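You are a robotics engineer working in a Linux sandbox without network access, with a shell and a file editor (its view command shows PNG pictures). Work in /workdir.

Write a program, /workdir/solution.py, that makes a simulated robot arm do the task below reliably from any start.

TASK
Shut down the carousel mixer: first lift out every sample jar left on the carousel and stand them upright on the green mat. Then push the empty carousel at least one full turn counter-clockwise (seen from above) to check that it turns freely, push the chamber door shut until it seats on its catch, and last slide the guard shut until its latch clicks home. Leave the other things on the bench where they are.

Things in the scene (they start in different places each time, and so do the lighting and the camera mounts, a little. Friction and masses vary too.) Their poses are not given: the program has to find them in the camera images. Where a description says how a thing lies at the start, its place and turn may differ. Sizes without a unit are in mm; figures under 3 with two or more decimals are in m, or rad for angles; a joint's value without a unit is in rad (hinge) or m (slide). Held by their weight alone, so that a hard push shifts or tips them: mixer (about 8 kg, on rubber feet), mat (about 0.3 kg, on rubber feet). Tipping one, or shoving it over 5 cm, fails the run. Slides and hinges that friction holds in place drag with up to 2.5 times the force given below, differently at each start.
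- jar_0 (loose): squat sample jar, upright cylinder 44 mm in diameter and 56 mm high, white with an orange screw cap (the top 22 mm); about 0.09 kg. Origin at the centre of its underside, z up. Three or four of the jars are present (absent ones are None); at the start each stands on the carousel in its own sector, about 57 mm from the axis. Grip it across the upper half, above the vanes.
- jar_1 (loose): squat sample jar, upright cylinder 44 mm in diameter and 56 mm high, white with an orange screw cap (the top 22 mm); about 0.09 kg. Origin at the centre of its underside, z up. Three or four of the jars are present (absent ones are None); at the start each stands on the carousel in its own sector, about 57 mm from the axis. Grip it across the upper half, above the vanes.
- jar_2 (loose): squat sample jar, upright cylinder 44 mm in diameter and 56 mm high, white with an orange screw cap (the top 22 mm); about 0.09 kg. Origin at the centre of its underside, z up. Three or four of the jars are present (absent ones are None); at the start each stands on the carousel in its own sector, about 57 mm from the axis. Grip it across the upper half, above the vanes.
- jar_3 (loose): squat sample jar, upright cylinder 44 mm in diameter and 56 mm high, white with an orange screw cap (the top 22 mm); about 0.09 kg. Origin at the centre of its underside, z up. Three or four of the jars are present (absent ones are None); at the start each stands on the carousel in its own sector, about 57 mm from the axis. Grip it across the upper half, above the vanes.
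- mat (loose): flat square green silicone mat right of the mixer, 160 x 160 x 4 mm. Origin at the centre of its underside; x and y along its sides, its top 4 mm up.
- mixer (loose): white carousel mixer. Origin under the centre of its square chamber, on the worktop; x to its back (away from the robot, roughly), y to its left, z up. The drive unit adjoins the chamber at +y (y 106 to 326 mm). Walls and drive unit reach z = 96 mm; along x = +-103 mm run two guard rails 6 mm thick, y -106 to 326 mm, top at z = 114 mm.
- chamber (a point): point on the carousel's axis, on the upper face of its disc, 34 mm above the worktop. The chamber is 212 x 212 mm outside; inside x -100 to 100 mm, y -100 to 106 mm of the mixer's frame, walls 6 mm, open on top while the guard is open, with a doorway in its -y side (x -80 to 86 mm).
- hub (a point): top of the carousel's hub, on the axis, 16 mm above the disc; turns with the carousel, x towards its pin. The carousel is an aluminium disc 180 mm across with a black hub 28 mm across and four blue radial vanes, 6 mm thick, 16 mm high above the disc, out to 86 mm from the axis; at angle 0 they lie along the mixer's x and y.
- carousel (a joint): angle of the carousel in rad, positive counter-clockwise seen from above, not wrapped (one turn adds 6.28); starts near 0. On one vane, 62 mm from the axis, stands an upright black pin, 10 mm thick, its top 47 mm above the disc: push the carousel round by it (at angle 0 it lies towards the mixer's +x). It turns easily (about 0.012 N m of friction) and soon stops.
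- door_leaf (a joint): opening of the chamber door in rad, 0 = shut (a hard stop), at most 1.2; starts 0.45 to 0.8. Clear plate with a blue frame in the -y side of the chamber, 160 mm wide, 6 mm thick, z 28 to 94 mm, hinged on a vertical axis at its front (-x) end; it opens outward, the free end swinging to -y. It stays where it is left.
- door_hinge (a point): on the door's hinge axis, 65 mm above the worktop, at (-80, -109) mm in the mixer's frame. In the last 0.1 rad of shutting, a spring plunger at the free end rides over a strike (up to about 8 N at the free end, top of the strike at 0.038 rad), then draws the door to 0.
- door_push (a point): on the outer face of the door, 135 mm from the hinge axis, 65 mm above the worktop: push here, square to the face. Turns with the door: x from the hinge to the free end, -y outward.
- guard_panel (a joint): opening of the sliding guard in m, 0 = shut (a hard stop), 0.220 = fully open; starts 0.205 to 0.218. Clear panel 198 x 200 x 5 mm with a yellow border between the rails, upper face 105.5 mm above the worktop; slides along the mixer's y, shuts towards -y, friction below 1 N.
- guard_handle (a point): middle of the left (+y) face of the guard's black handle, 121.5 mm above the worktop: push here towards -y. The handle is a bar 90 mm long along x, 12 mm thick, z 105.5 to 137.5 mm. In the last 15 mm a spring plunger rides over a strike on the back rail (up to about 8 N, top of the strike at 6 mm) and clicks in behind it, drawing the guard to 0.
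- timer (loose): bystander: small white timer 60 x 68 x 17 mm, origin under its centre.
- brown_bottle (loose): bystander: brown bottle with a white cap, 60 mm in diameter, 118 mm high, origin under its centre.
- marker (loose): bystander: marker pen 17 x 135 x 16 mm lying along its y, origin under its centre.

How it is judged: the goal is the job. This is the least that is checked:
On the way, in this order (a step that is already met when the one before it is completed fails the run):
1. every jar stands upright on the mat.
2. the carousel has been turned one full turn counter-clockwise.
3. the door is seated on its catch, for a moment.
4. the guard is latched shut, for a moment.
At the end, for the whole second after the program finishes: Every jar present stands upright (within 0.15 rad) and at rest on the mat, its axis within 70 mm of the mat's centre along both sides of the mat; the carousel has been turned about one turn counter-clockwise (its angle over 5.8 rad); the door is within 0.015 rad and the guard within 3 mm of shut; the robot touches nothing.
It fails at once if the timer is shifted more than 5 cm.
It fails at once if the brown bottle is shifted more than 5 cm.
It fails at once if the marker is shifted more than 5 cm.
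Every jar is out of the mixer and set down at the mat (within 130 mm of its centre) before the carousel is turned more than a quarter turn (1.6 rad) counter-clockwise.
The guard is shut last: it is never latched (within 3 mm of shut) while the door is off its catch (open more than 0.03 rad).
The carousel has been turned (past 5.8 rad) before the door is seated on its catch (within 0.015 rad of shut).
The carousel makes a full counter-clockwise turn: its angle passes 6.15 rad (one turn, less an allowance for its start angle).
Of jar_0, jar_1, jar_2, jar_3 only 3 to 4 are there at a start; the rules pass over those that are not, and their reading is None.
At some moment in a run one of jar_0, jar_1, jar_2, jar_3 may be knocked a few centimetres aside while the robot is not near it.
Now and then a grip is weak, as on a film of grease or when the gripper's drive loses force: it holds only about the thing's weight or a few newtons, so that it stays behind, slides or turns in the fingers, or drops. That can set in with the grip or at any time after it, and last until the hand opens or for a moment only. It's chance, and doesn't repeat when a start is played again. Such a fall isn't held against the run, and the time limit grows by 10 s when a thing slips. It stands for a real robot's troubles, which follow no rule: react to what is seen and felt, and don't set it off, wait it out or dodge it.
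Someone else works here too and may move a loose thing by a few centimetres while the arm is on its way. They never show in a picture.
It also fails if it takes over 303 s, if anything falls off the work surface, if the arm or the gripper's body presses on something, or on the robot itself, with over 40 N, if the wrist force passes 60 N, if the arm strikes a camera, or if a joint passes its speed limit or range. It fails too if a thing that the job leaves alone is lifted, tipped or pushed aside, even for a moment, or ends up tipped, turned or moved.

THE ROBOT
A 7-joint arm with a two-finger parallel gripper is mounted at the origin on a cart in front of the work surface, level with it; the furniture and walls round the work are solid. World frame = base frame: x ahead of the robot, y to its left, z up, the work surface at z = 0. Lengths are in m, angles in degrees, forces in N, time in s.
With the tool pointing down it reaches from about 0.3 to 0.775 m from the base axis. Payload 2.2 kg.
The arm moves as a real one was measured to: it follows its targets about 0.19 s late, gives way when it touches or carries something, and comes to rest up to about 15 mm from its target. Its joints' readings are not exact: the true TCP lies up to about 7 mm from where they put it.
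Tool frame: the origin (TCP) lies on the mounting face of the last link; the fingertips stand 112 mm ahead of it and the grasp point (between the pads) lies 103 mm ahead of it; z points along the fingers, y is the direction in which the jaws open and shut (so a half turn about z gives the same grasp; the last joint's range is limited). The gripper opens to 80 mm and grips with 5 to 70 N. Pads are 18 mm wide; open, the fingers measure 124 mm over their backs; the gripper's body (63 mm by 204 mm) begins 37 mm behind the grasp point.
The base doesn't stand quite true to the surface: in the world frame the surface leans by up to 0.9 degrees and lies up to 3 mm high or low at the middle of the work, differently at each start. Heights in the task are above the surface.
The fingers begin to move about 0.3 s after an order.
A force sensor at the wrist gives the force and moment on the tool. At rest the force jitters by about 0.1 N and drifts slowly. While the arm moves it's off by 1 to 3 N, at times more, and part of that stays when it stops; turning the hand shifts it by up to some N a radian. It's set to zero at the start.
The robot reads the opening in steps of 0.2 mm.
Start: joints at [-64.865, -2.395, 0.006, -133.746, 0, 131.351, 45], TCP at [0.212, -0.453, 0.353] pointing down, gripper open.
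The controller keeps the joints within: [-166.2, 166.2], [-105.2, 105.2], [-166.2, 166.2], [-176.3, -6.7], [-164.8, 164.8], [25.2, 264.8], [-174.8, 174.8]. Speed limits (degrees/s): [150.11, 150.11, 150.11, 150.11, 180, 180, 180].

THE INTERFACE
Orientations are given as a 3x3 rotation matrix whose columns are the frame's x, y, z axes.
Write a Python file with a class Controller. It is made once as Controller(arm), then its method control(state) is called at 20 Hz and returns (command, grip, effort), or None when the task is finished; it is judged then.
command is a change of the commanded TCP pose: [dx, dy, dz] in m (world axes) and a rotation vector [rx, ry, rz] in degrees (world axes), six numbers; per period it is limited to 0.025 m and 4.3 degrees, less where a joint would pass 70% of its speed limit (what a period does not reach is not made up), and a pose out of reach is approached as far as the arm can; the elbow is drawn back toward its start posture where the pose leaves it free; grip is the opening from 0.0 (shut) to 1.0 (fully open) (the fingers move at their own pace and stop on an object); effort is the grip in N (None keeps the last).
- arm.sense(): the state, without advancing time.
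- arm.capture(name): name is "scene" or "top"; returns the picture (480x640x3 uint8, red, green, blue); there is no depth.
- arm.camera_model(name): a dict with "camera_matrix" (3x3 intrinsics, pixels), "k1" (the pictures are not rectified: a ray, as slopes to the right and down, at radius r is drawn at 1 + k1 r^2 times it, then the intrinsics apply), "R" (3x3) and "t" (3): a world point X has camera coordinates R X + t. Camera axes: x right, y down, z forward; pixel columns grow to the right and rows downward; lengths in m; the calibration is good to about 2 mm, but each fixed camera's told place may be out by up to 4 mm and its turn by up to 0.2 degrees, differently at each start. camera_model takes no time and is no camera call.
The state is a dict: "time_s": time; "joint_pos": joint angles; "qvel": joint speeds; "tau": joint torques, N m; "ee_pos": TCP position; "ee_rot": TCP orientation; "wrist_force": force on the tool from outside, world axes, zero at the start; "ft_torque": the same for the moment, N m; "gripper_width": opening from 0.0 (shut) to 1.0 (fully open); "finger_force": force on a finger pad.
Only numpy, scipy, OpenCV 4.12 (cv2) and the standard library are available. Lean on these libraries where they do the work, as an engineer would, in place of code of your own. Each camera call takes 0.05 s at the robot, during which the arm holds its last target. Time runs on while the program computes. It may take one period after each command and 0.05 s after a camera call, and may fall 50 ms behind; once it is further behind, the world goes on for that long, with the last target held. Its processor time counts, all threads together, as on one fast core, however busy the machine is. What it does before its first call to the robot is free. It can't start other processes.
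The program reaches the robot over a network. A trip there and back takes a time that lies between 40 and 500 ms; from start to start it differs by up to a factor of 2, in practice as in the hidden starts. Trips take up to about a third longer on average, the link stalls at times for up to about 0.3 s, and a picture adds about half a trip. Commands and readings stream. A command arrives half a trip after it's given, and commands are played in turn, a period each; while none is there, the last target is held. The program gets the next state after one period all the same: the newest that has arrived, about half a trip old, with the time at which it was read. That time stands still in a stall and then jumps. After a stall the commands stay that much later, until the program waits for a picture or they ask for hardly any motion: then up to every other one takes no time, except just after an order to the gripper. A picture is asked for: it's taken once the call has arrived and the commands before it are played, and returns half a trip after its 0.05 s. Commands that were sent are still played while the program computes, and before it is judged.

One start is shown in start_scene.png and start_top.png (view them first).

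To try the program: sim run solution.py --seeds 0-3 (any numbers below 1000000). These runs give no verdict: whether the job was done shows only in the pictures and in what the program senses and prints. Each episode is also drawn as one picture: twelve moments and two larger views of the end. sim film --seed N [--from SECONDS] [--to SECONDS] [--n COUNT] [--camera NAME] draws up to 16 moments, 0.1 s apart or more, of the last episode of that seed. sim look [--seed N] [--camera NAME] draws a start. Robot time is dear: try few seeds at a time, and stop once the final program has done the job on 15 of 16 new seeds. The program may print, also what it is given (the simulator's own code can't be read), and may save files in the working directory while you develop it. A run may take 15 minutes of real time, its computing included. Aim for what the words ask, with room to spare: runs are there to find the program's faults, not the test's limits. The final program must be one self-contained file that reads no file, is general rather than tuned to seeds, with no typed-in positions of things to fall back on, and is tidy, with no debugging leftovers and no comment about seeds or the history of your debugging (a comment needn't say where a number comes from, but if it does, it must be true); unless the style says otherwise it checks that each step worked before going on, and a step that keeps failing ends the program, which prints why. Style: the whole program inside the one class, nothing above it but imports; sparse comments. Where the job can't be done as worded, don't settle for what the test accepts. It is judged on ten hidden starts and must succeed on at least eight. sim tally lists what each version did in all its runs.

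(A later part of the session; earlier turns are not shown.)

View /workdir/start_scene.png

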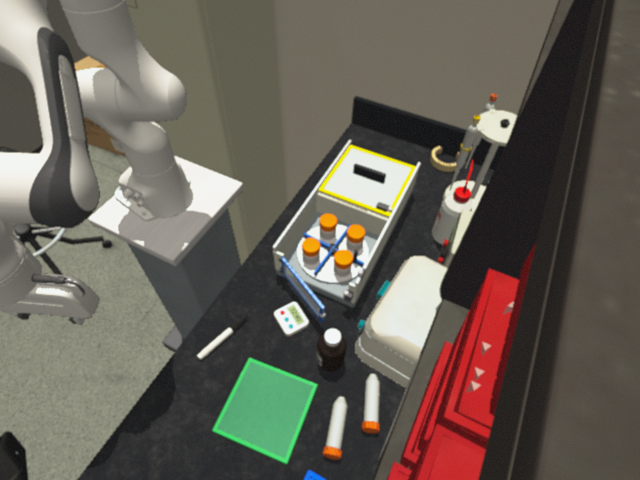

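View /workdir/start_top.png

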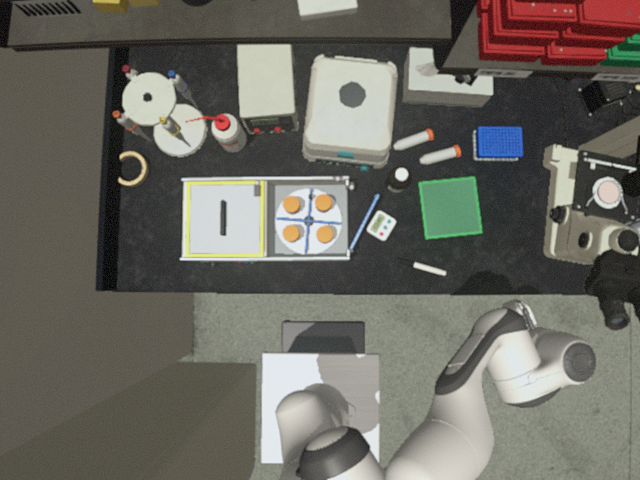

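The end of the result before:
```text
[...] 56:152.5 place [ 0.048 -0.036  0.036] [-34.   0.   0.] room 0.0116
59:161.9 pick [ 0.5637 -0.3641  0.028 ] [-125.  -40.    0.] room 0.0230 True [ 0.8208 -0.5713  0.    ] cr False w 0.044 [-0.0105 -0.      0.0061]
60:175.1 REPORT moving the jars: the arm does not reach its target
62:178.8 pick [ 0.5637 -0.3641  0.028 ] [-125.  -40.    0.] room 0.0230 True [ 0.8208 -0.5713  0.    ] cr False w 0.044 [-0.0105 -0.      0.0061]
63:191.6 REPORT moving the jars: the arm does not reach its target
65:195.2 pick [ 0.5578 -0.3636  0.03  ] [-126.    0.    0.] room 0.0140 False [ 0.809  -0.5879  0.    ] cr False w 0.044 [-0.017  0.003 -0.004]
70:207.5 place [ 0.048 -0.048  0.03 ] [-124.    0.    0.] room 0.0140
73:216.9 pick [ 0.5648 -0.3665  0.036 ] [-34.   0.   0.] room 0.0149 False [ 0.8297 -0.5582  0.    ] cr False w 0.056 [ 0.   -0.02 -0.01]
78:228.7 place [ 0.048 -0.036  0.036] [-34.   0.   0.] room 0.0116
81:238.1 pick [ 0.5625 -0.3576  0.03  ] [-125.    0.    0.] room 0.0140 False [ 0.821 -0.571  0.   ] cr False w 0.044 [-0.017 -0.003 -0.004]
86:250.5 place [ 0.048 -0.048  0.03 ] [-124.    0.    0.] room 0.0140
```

```bash
cd /workdir && (cat solution.py wrap.txt; head -n -3 drop.txt; echo "DROPS={3:(lambda s:s.on_mixer([.012,-.03,0]),0,.135)}") > devd.py && sim run devd.py --seeds 4 && cut -c1-230 logs/021.txt | grep -v "adv\|touch\|track"
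```

```text
seed 4: ran (240.25 s, 3.03 s of it while the program computed)
  peaks (forces smoothed over 0.04 s; joint_speed as a share of its limit): {'wrist_N': 20.11, 'joint_speed': 0.7}
  printed:
    /workdir/logs/021
    91 s: moving the jars: TEST DROP
    106 s: moving the jars: the fingers did not close on the jar
    Done: jars on the mat, carousel turned, door and guard shut.
    /workdir/logs/021 238.3 SURVEY True [ 0.5149  0.1009 -0.111 ] g 0.0005 c 6.691 d 0.006 mat [ 0.5069 -0.3336  0.2007] b [ 0.598 -0.176] M[-32 -33  49]0.97 | M[40 39 49]0.97 | M[-32  34  49]0.98
seed 4 drawn, picture: /workdir/pics/film_40_4.png
1 run
0.0 SURVEY True [ 0.5149  0.1007 -0.1108] g 0.2153 c 0.026 d 0.574 mat [ 0.5067 -0.3337  0.1974] b [ 0.598 -0.176] C[40 39 79]0.91 | C[ 37 -40  79]0.92 | C[-42  44  79]0.91
31.4 cal [ 0.0084 -0.0006  0.0061] [-0.0021 -0.0015]
34.1 SURVEY True [ 0.5149  0.1007 -0.1111] g 0.2172 c 0.026 d 0.584 mat [ 0.5069 -0.3336  0.1974] b [ 0.598 -0.176] C[40 39 79]0.91 | C[ 37 -40  79]0.91 | C[-42  44  79]0.91
34.1 pick [0.5589 0.1355 0.085 ] [45.  0.  0.] room 0.0100 True [0. 0. 1.] cr False w 0.044 [ 0.     0.    -0.006]
43.8 lifted w 0.0428 f 45.0
46.7 place [-0.036 -0.036  0.055] [41.  0.  0.] room 0.0500
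55.5 SURVEY True [ 0.5149  0.1007 -0.111 ] g 0.2172 c 0.026 d 0.574 mat [ 0.5067 -0.3337  0.1974] b [ 0.598 -0.176] M[-32 -33  49]0.97 | C[ 37 -40  79]0.91 | C[-42  44  79]0.91
55.5 pick [0.5474 0.0569 0.074 ] [-82.   0.   0.] room 0.0100 True [0. 0. 1.] cr False w 0.044 [0.    0.    0.005]
65.3 lifted w 0.0430 f 45.0
68.0 place [0.036 0.036 0.044] [-64.   0.   0.] room 0.0392
76.8 SURVEY True [ 0.5149  0.1007 -0.111 ] g 0.2173 c 0.026 d 0.582 mat [ 0.5069 -0.3336  0.1974] b [ 0.598 -0.176] M[-32 -33  49]0.97 | M[40 39 49]0.97 | C[-42  44  79]0.91
76.8 pick [0.4785 0.149  0.085 ] [-60.   0.   0.] room 0.0100 True [0. 0. 1.] cr False w 0.044 [ 0.     0.    -0.006]
85.2 lifted w 0.0430 f 45.0
90.5 REPORT moving the jars: TEST DROP
93.8 SURVEY True [ 0.5149  0.1006 -0.1109] g 0.2173 c 0.025 d 0.580 mat [ 0.5067 -0.3336  0.201 ] b [ 0.598 -0.176] M[-32 -33  49]0.97 | M[40 39 49]0.97 | C[ 77 -30  58]0.96 AX[ 0.9308 -0.1941 -0.3097]
93.8 pick [0.5653 0.0702 0.0668] [-102.   -0.    0.] room 0.0000 False [ 0.9308 -0.1941 -0.3097] cr False w 0.044 [-0.0242 -0.003  -0.0093]
106.4 REPORT moving the jars: the fingers did not close on the jar
110.3 SURVEY True [ 0.5149  0.1008 -0.111 ] g 0.2172 c -0.057 d 0.584 mat [ 0.5071 -0.3336  0.1974] b [ 0.598 -0.176] M[-32 -33  49]0.97 | M[39 39 49]0.97 | C[ 75 -38  56]0.95 AX[ 0.9234 -0.2129 -0.3194]
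110.3 pick [0.5544 0.0653 0.065 ] [-103.   -0.    0.] room -0.0011 False [ 0.9234 -0.2129 -0.3194] cr False w 0.044 [-0.0321 -0.003  -0.0094]
122.2 lifted w 0.0428 f 45.0
125.0 place [-0.0439  0.0205  0.03  ] [26. -0.  0.] room 0.0044
136.1 SURVEY True [ 0.5149  0.1007 -0.1111] g 0.2172 c -0.082 d 0.580 mat [ 0.5067 -0.3337  0.1974] b [ 0.598 -0.176] M[-32 -33  49]0.97 | M[40 39 49]0.97 | M[-49  61  26]0.90 AX[-0.3069  0.9518  0.    ]
136.1 pick [ 0.4504 -0.295   0.028 ] [ 18. -40.   0.] room 0.0117 True [-0.3069  0.9518  0.    ] cr False w 0.044 [-0.0105  0.      0.0061]
145.3 lifted w 0.0433 f 44.5
148.2 place [-0.0374  0.0374  0.037 ] [-124.   50.    0.] room 0.0146
162.6 SURVEY True [ 0.5149  0.1007 -0.1112] g 0.2172 c -0.082 d 0.578 mat [ 0.5069 -0.3337  0.201 ] b [ 0.598 -0.176] M[-32 -33  49]0.97 | M[40 39 49]0.97 | M[-32  34  49]0.97
182.3 SURVEY True [ 0.5149  0.1007 -0.1107] g 0.2173 c 3.547 d 0.582 mat [ 0.5069 -0.3334  0.1974] b [ 0.598 -0.176] M[-32 -33  49]0.97 | M[40 39 49]0.97 | M[-32  34  49]0.98
204.5 SURVEY True [ 0.5149  0.1005 -0.1111] g 0.2174 c 6.691 d 0.578 mat [ 0.5069 -0.3336  0.1974] b [ 0.598 -0.176] M[-32 -33  49]0.97 | M[40 39 49]0.97 | M[-32  34  49]0.98
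219.2 SURVEY True [ 0.5149  0.1009 -0.111 ] g 0.2172 c 6.691 d 0.002 mat [ 0.5067 -0.3335  0.1974] b [ 0.598 -0.176] M[-32 -33  49]0.97 | M[40 39 49]0.97 | M[-32  34  49]0.98
238.3 SURVEY True [ 0.5149  0.1009 -0.111 ] g 0.0005 c 6.691 d 0.006 mat [ 0.5069 -0.3336  0.2007] b [ 0.598 -0.176] M[-32 -33  49]0.97 | M[40 39 49]0.97 | M[-32  34  49]0.98
```

```bash
cd /workdir && sim run solution.py --seeds 100-103
```

```text
seed 100: ran (167.52 s, 2.92 s of it while the program computed)
  peaks (forces smoothed over 0.04 s; joint_speed as a share of its limit): {'wrist_N': 18.63, 'joint_speed': 0.51}; upsets: ['jar_3 knocked at 7.3 s']
  printed:
    Done: jars on the mat, carousel turned, door and guard shut.
seed 101: ran (203.92 s, 2.33 s of it while the program computed)
  peaks (forces smoothed over 0.04 s; joint_speed as a share of its limit): {'wrist_N': 21.69, 'joint_speed': 0.51}; upsets: ['jar_0 knocked at 34.2 s']
  printed:
    68 s: moving the jars: the jar slipped out of the fingers
    Done: jars on the mat, carousel turned, door and guard shut.
seed 102: ran (193.11 s, 2.15 s of it while the program computed)
  peaks (forces smoothed over 0.04 s; joint_speed as a share of its limit): {'wrist_N': 19.2, 'joint_speed': 0.5}; upsets: ['jar_2 knocked at 32.9 s', 'mat was moved 26 mm at 47.1 s']
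  printed:
    48 s: the mat has been moved
    Done: jars on the mat, carousel turned, door and guard shut.
seed 103: ran (168.08 s, 1.99 s of it while the program computed)
  peaks (forces smoothed over 0.04 s; joint_speed as a share of its limit): {'wrist_N': 17.22, 'joint_speed': 0.52}; upsets: ['jar_2 knocked at 31.9 s', 'mat was moved 18 mm at 46.1 s']
  printed:
    Done: jars on the mat, carousel turned, door and guard shut.
seed 100 drawn, picture: /workdir/pics/film_44_100.png
seed 101 drawn, picture: /workdir/pics/film_44_101.png
seed 102 drawn, picture: /workdir/pics/film_44_102.png
seed 103 drawn, picture: /workdir/pics/film_44_103.png
4 run
```

View /workdir/pics/film_44_100.png

View /workdir/pics/film_44_101.png

View /workdir/pics/film_44_102.png

View /workdir/pics/film_44_103.png

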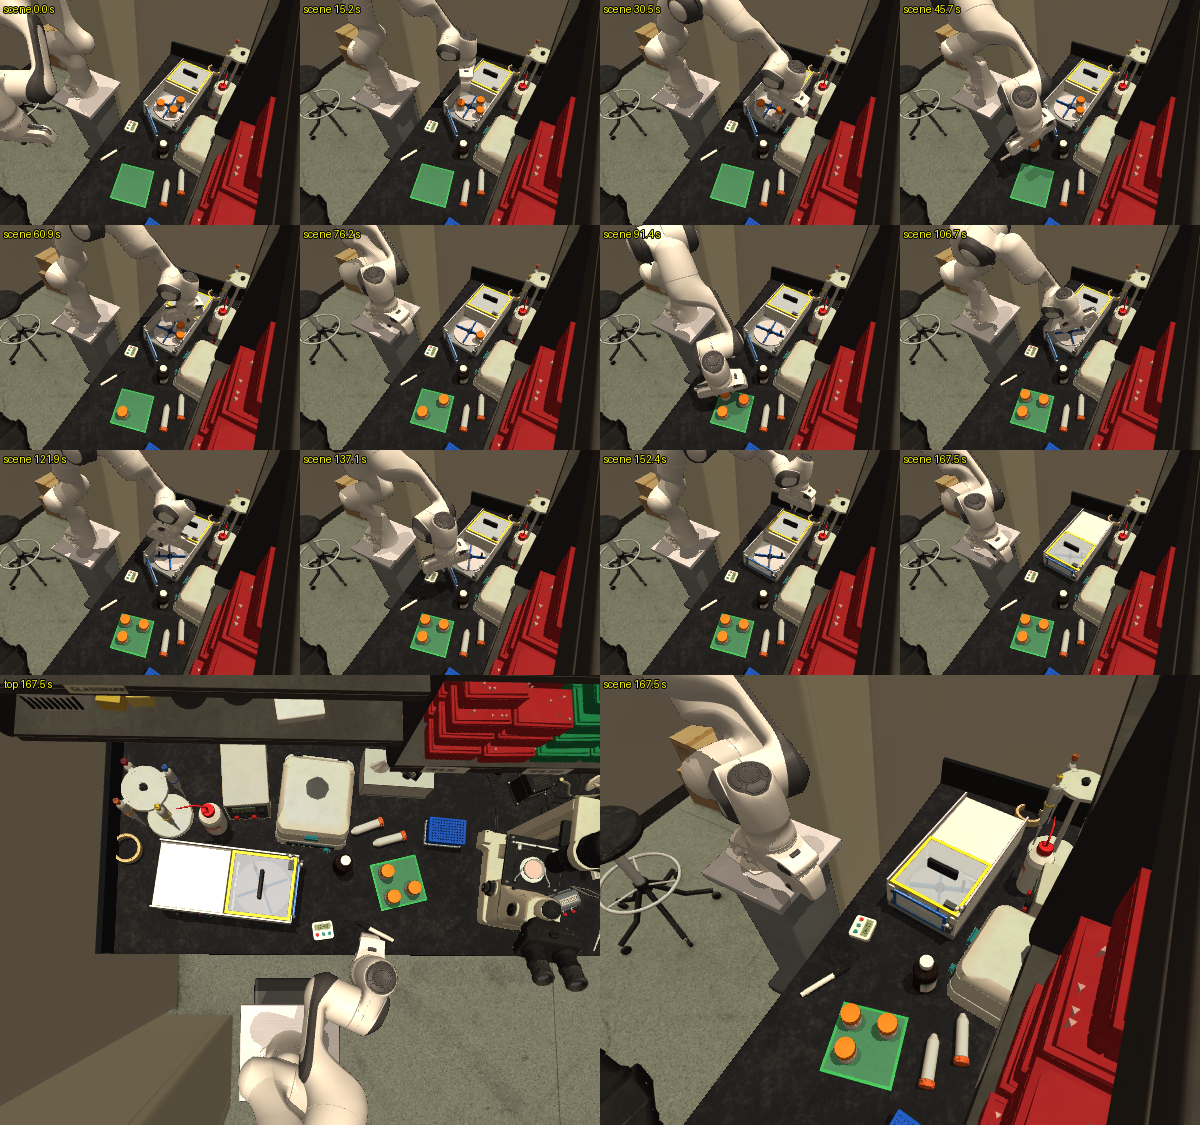

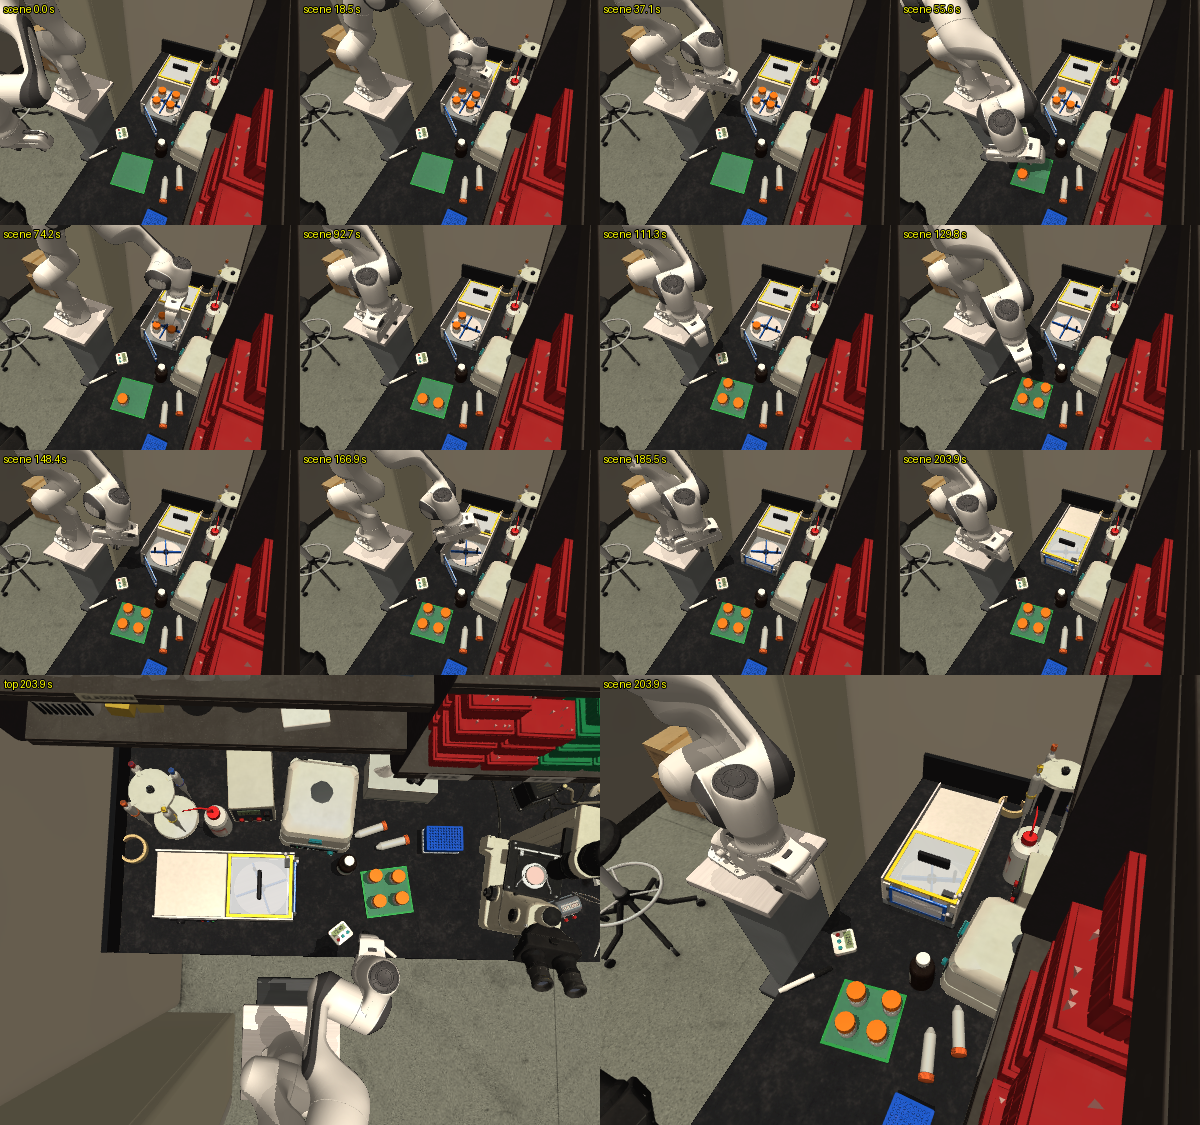

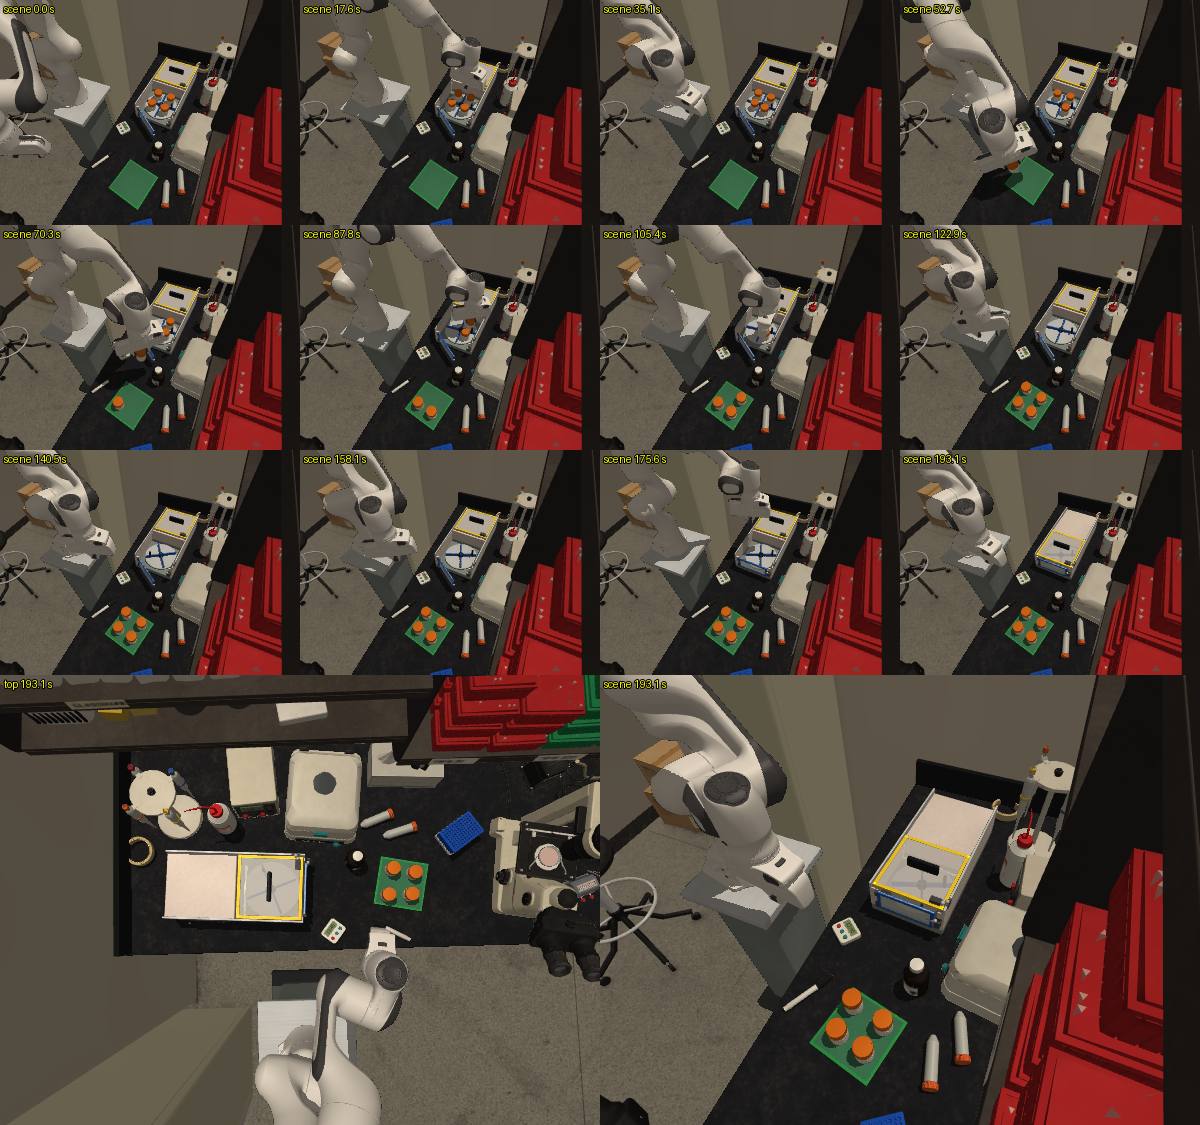

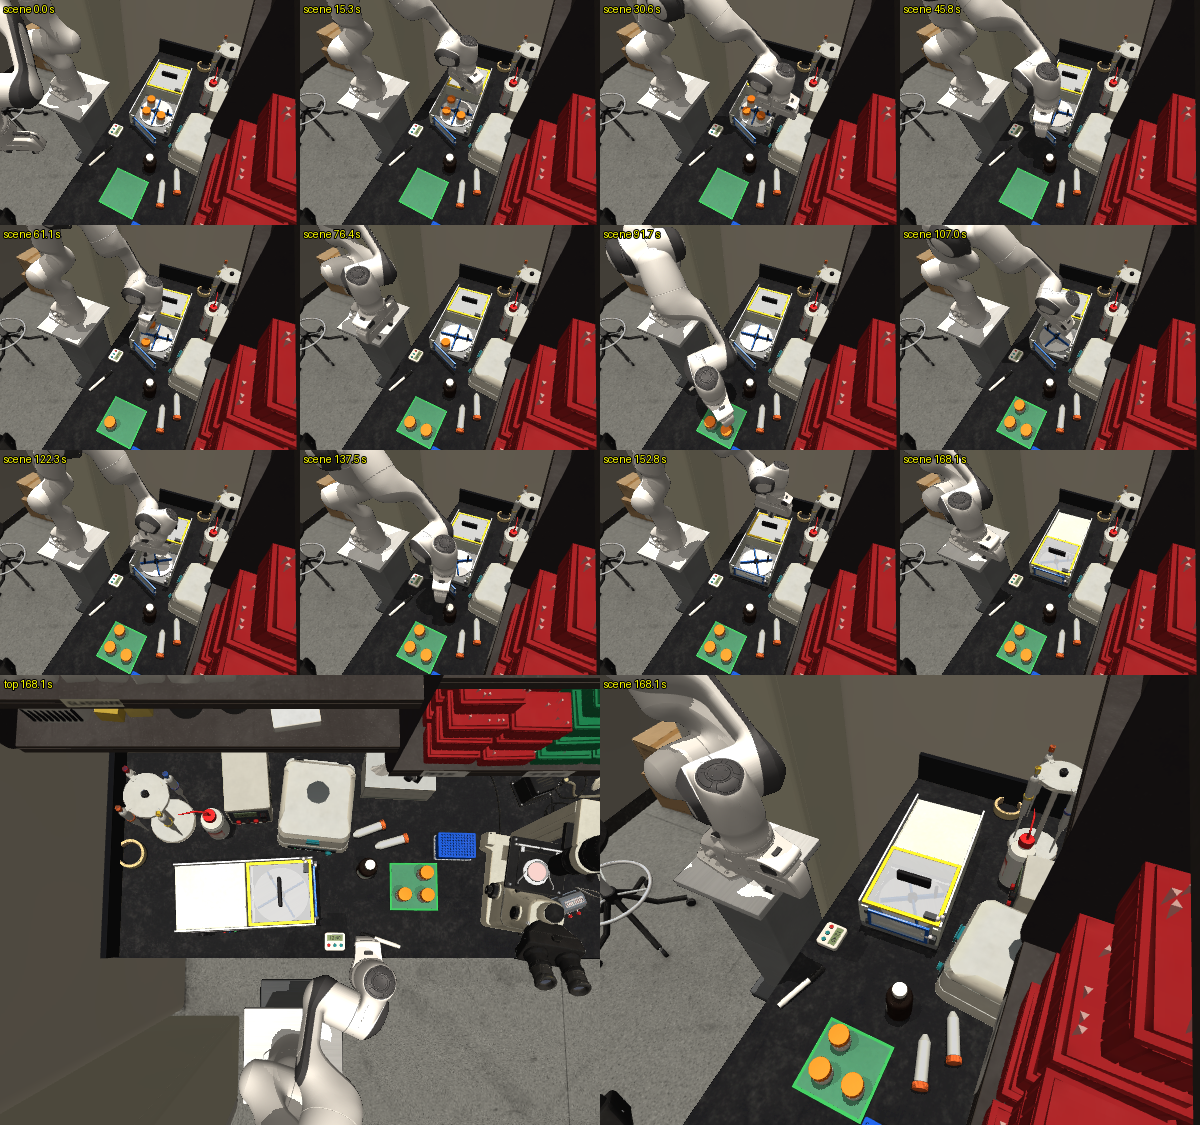

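```bash
cd /workdir && sim run solution.py --seeds 104-107
```

```text
seed 104: ran (191.27 s, 3.77 s of it while the program computed)
  peaks (forces smoothed over 0.04 s; joint_speed as a share of its limit): {'wrist_N': 17.91, 'joint_speed': 0.5}; upsets: ['jar_0 knocked at 32.5 s']
  printed:
    Done: jars on the mat, carousel turned, door and guard shut.
seed 105: ran (211.62 s, 2.88 s of it while the program computed)
  peaks (forces smoothed over 0.04 s; joint_speed as a share of its limit): {'wrist_N': 18.48, 'joint_speed': 0.51}; upsets: ['jar_1 knocked at 33.0 s', 'mat was moved 29 mm at 49.4 s']
  printed:
    50 s: the mat has been moved
    94 s: moving the jars: the jar slipped out of the fingers
    Done: jars on the mat, carousel turned, door and guard shut.
seed 106: ran (191.05 s, 1.99 s of it while the program computed)
  peaks (forces smoothed over 0.04 s; joint_speed as a share of its limit): {'wrist_N': 20.49, 'joint_speed': 0.51}; upsets: ['jar_1 knocked at 47.8 s']
  printed:
    Done: jars on the mat, carousel turned, door and guard shut.
seed 107: ran (180.71 s, 2.03 s of it while the program computed)
  peaks (forces smoothed over 0.04 s; joint_speed as a share of its limit): {'wrist_N': 19.7, 'joint_speed': 0.52}; upsets: ['jar_2 knocked at 53.2 s']
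  printed:
    86 s: moving the jars: the jar slipped out of the fingers
    Done: jars on the mat, carousel turned, door and guard shut.
seed 104 drawn, picture: /workdir/pics/film_48_104.png
seed 105 drawn, picture: /workdir/pics/film_48_105.png
seed 106 drawn, picture: /workdir/pics/film_48_106.png
seed 107 drawn, picture: /workdir/pics/film_48_107.png
4 run
```

View /workdir/pics/film_48_104.png

View /workdir/pics/film_48_105.png

View /workdir/pics/film_48_106.png

View /workdir/pics/film_48_107.png

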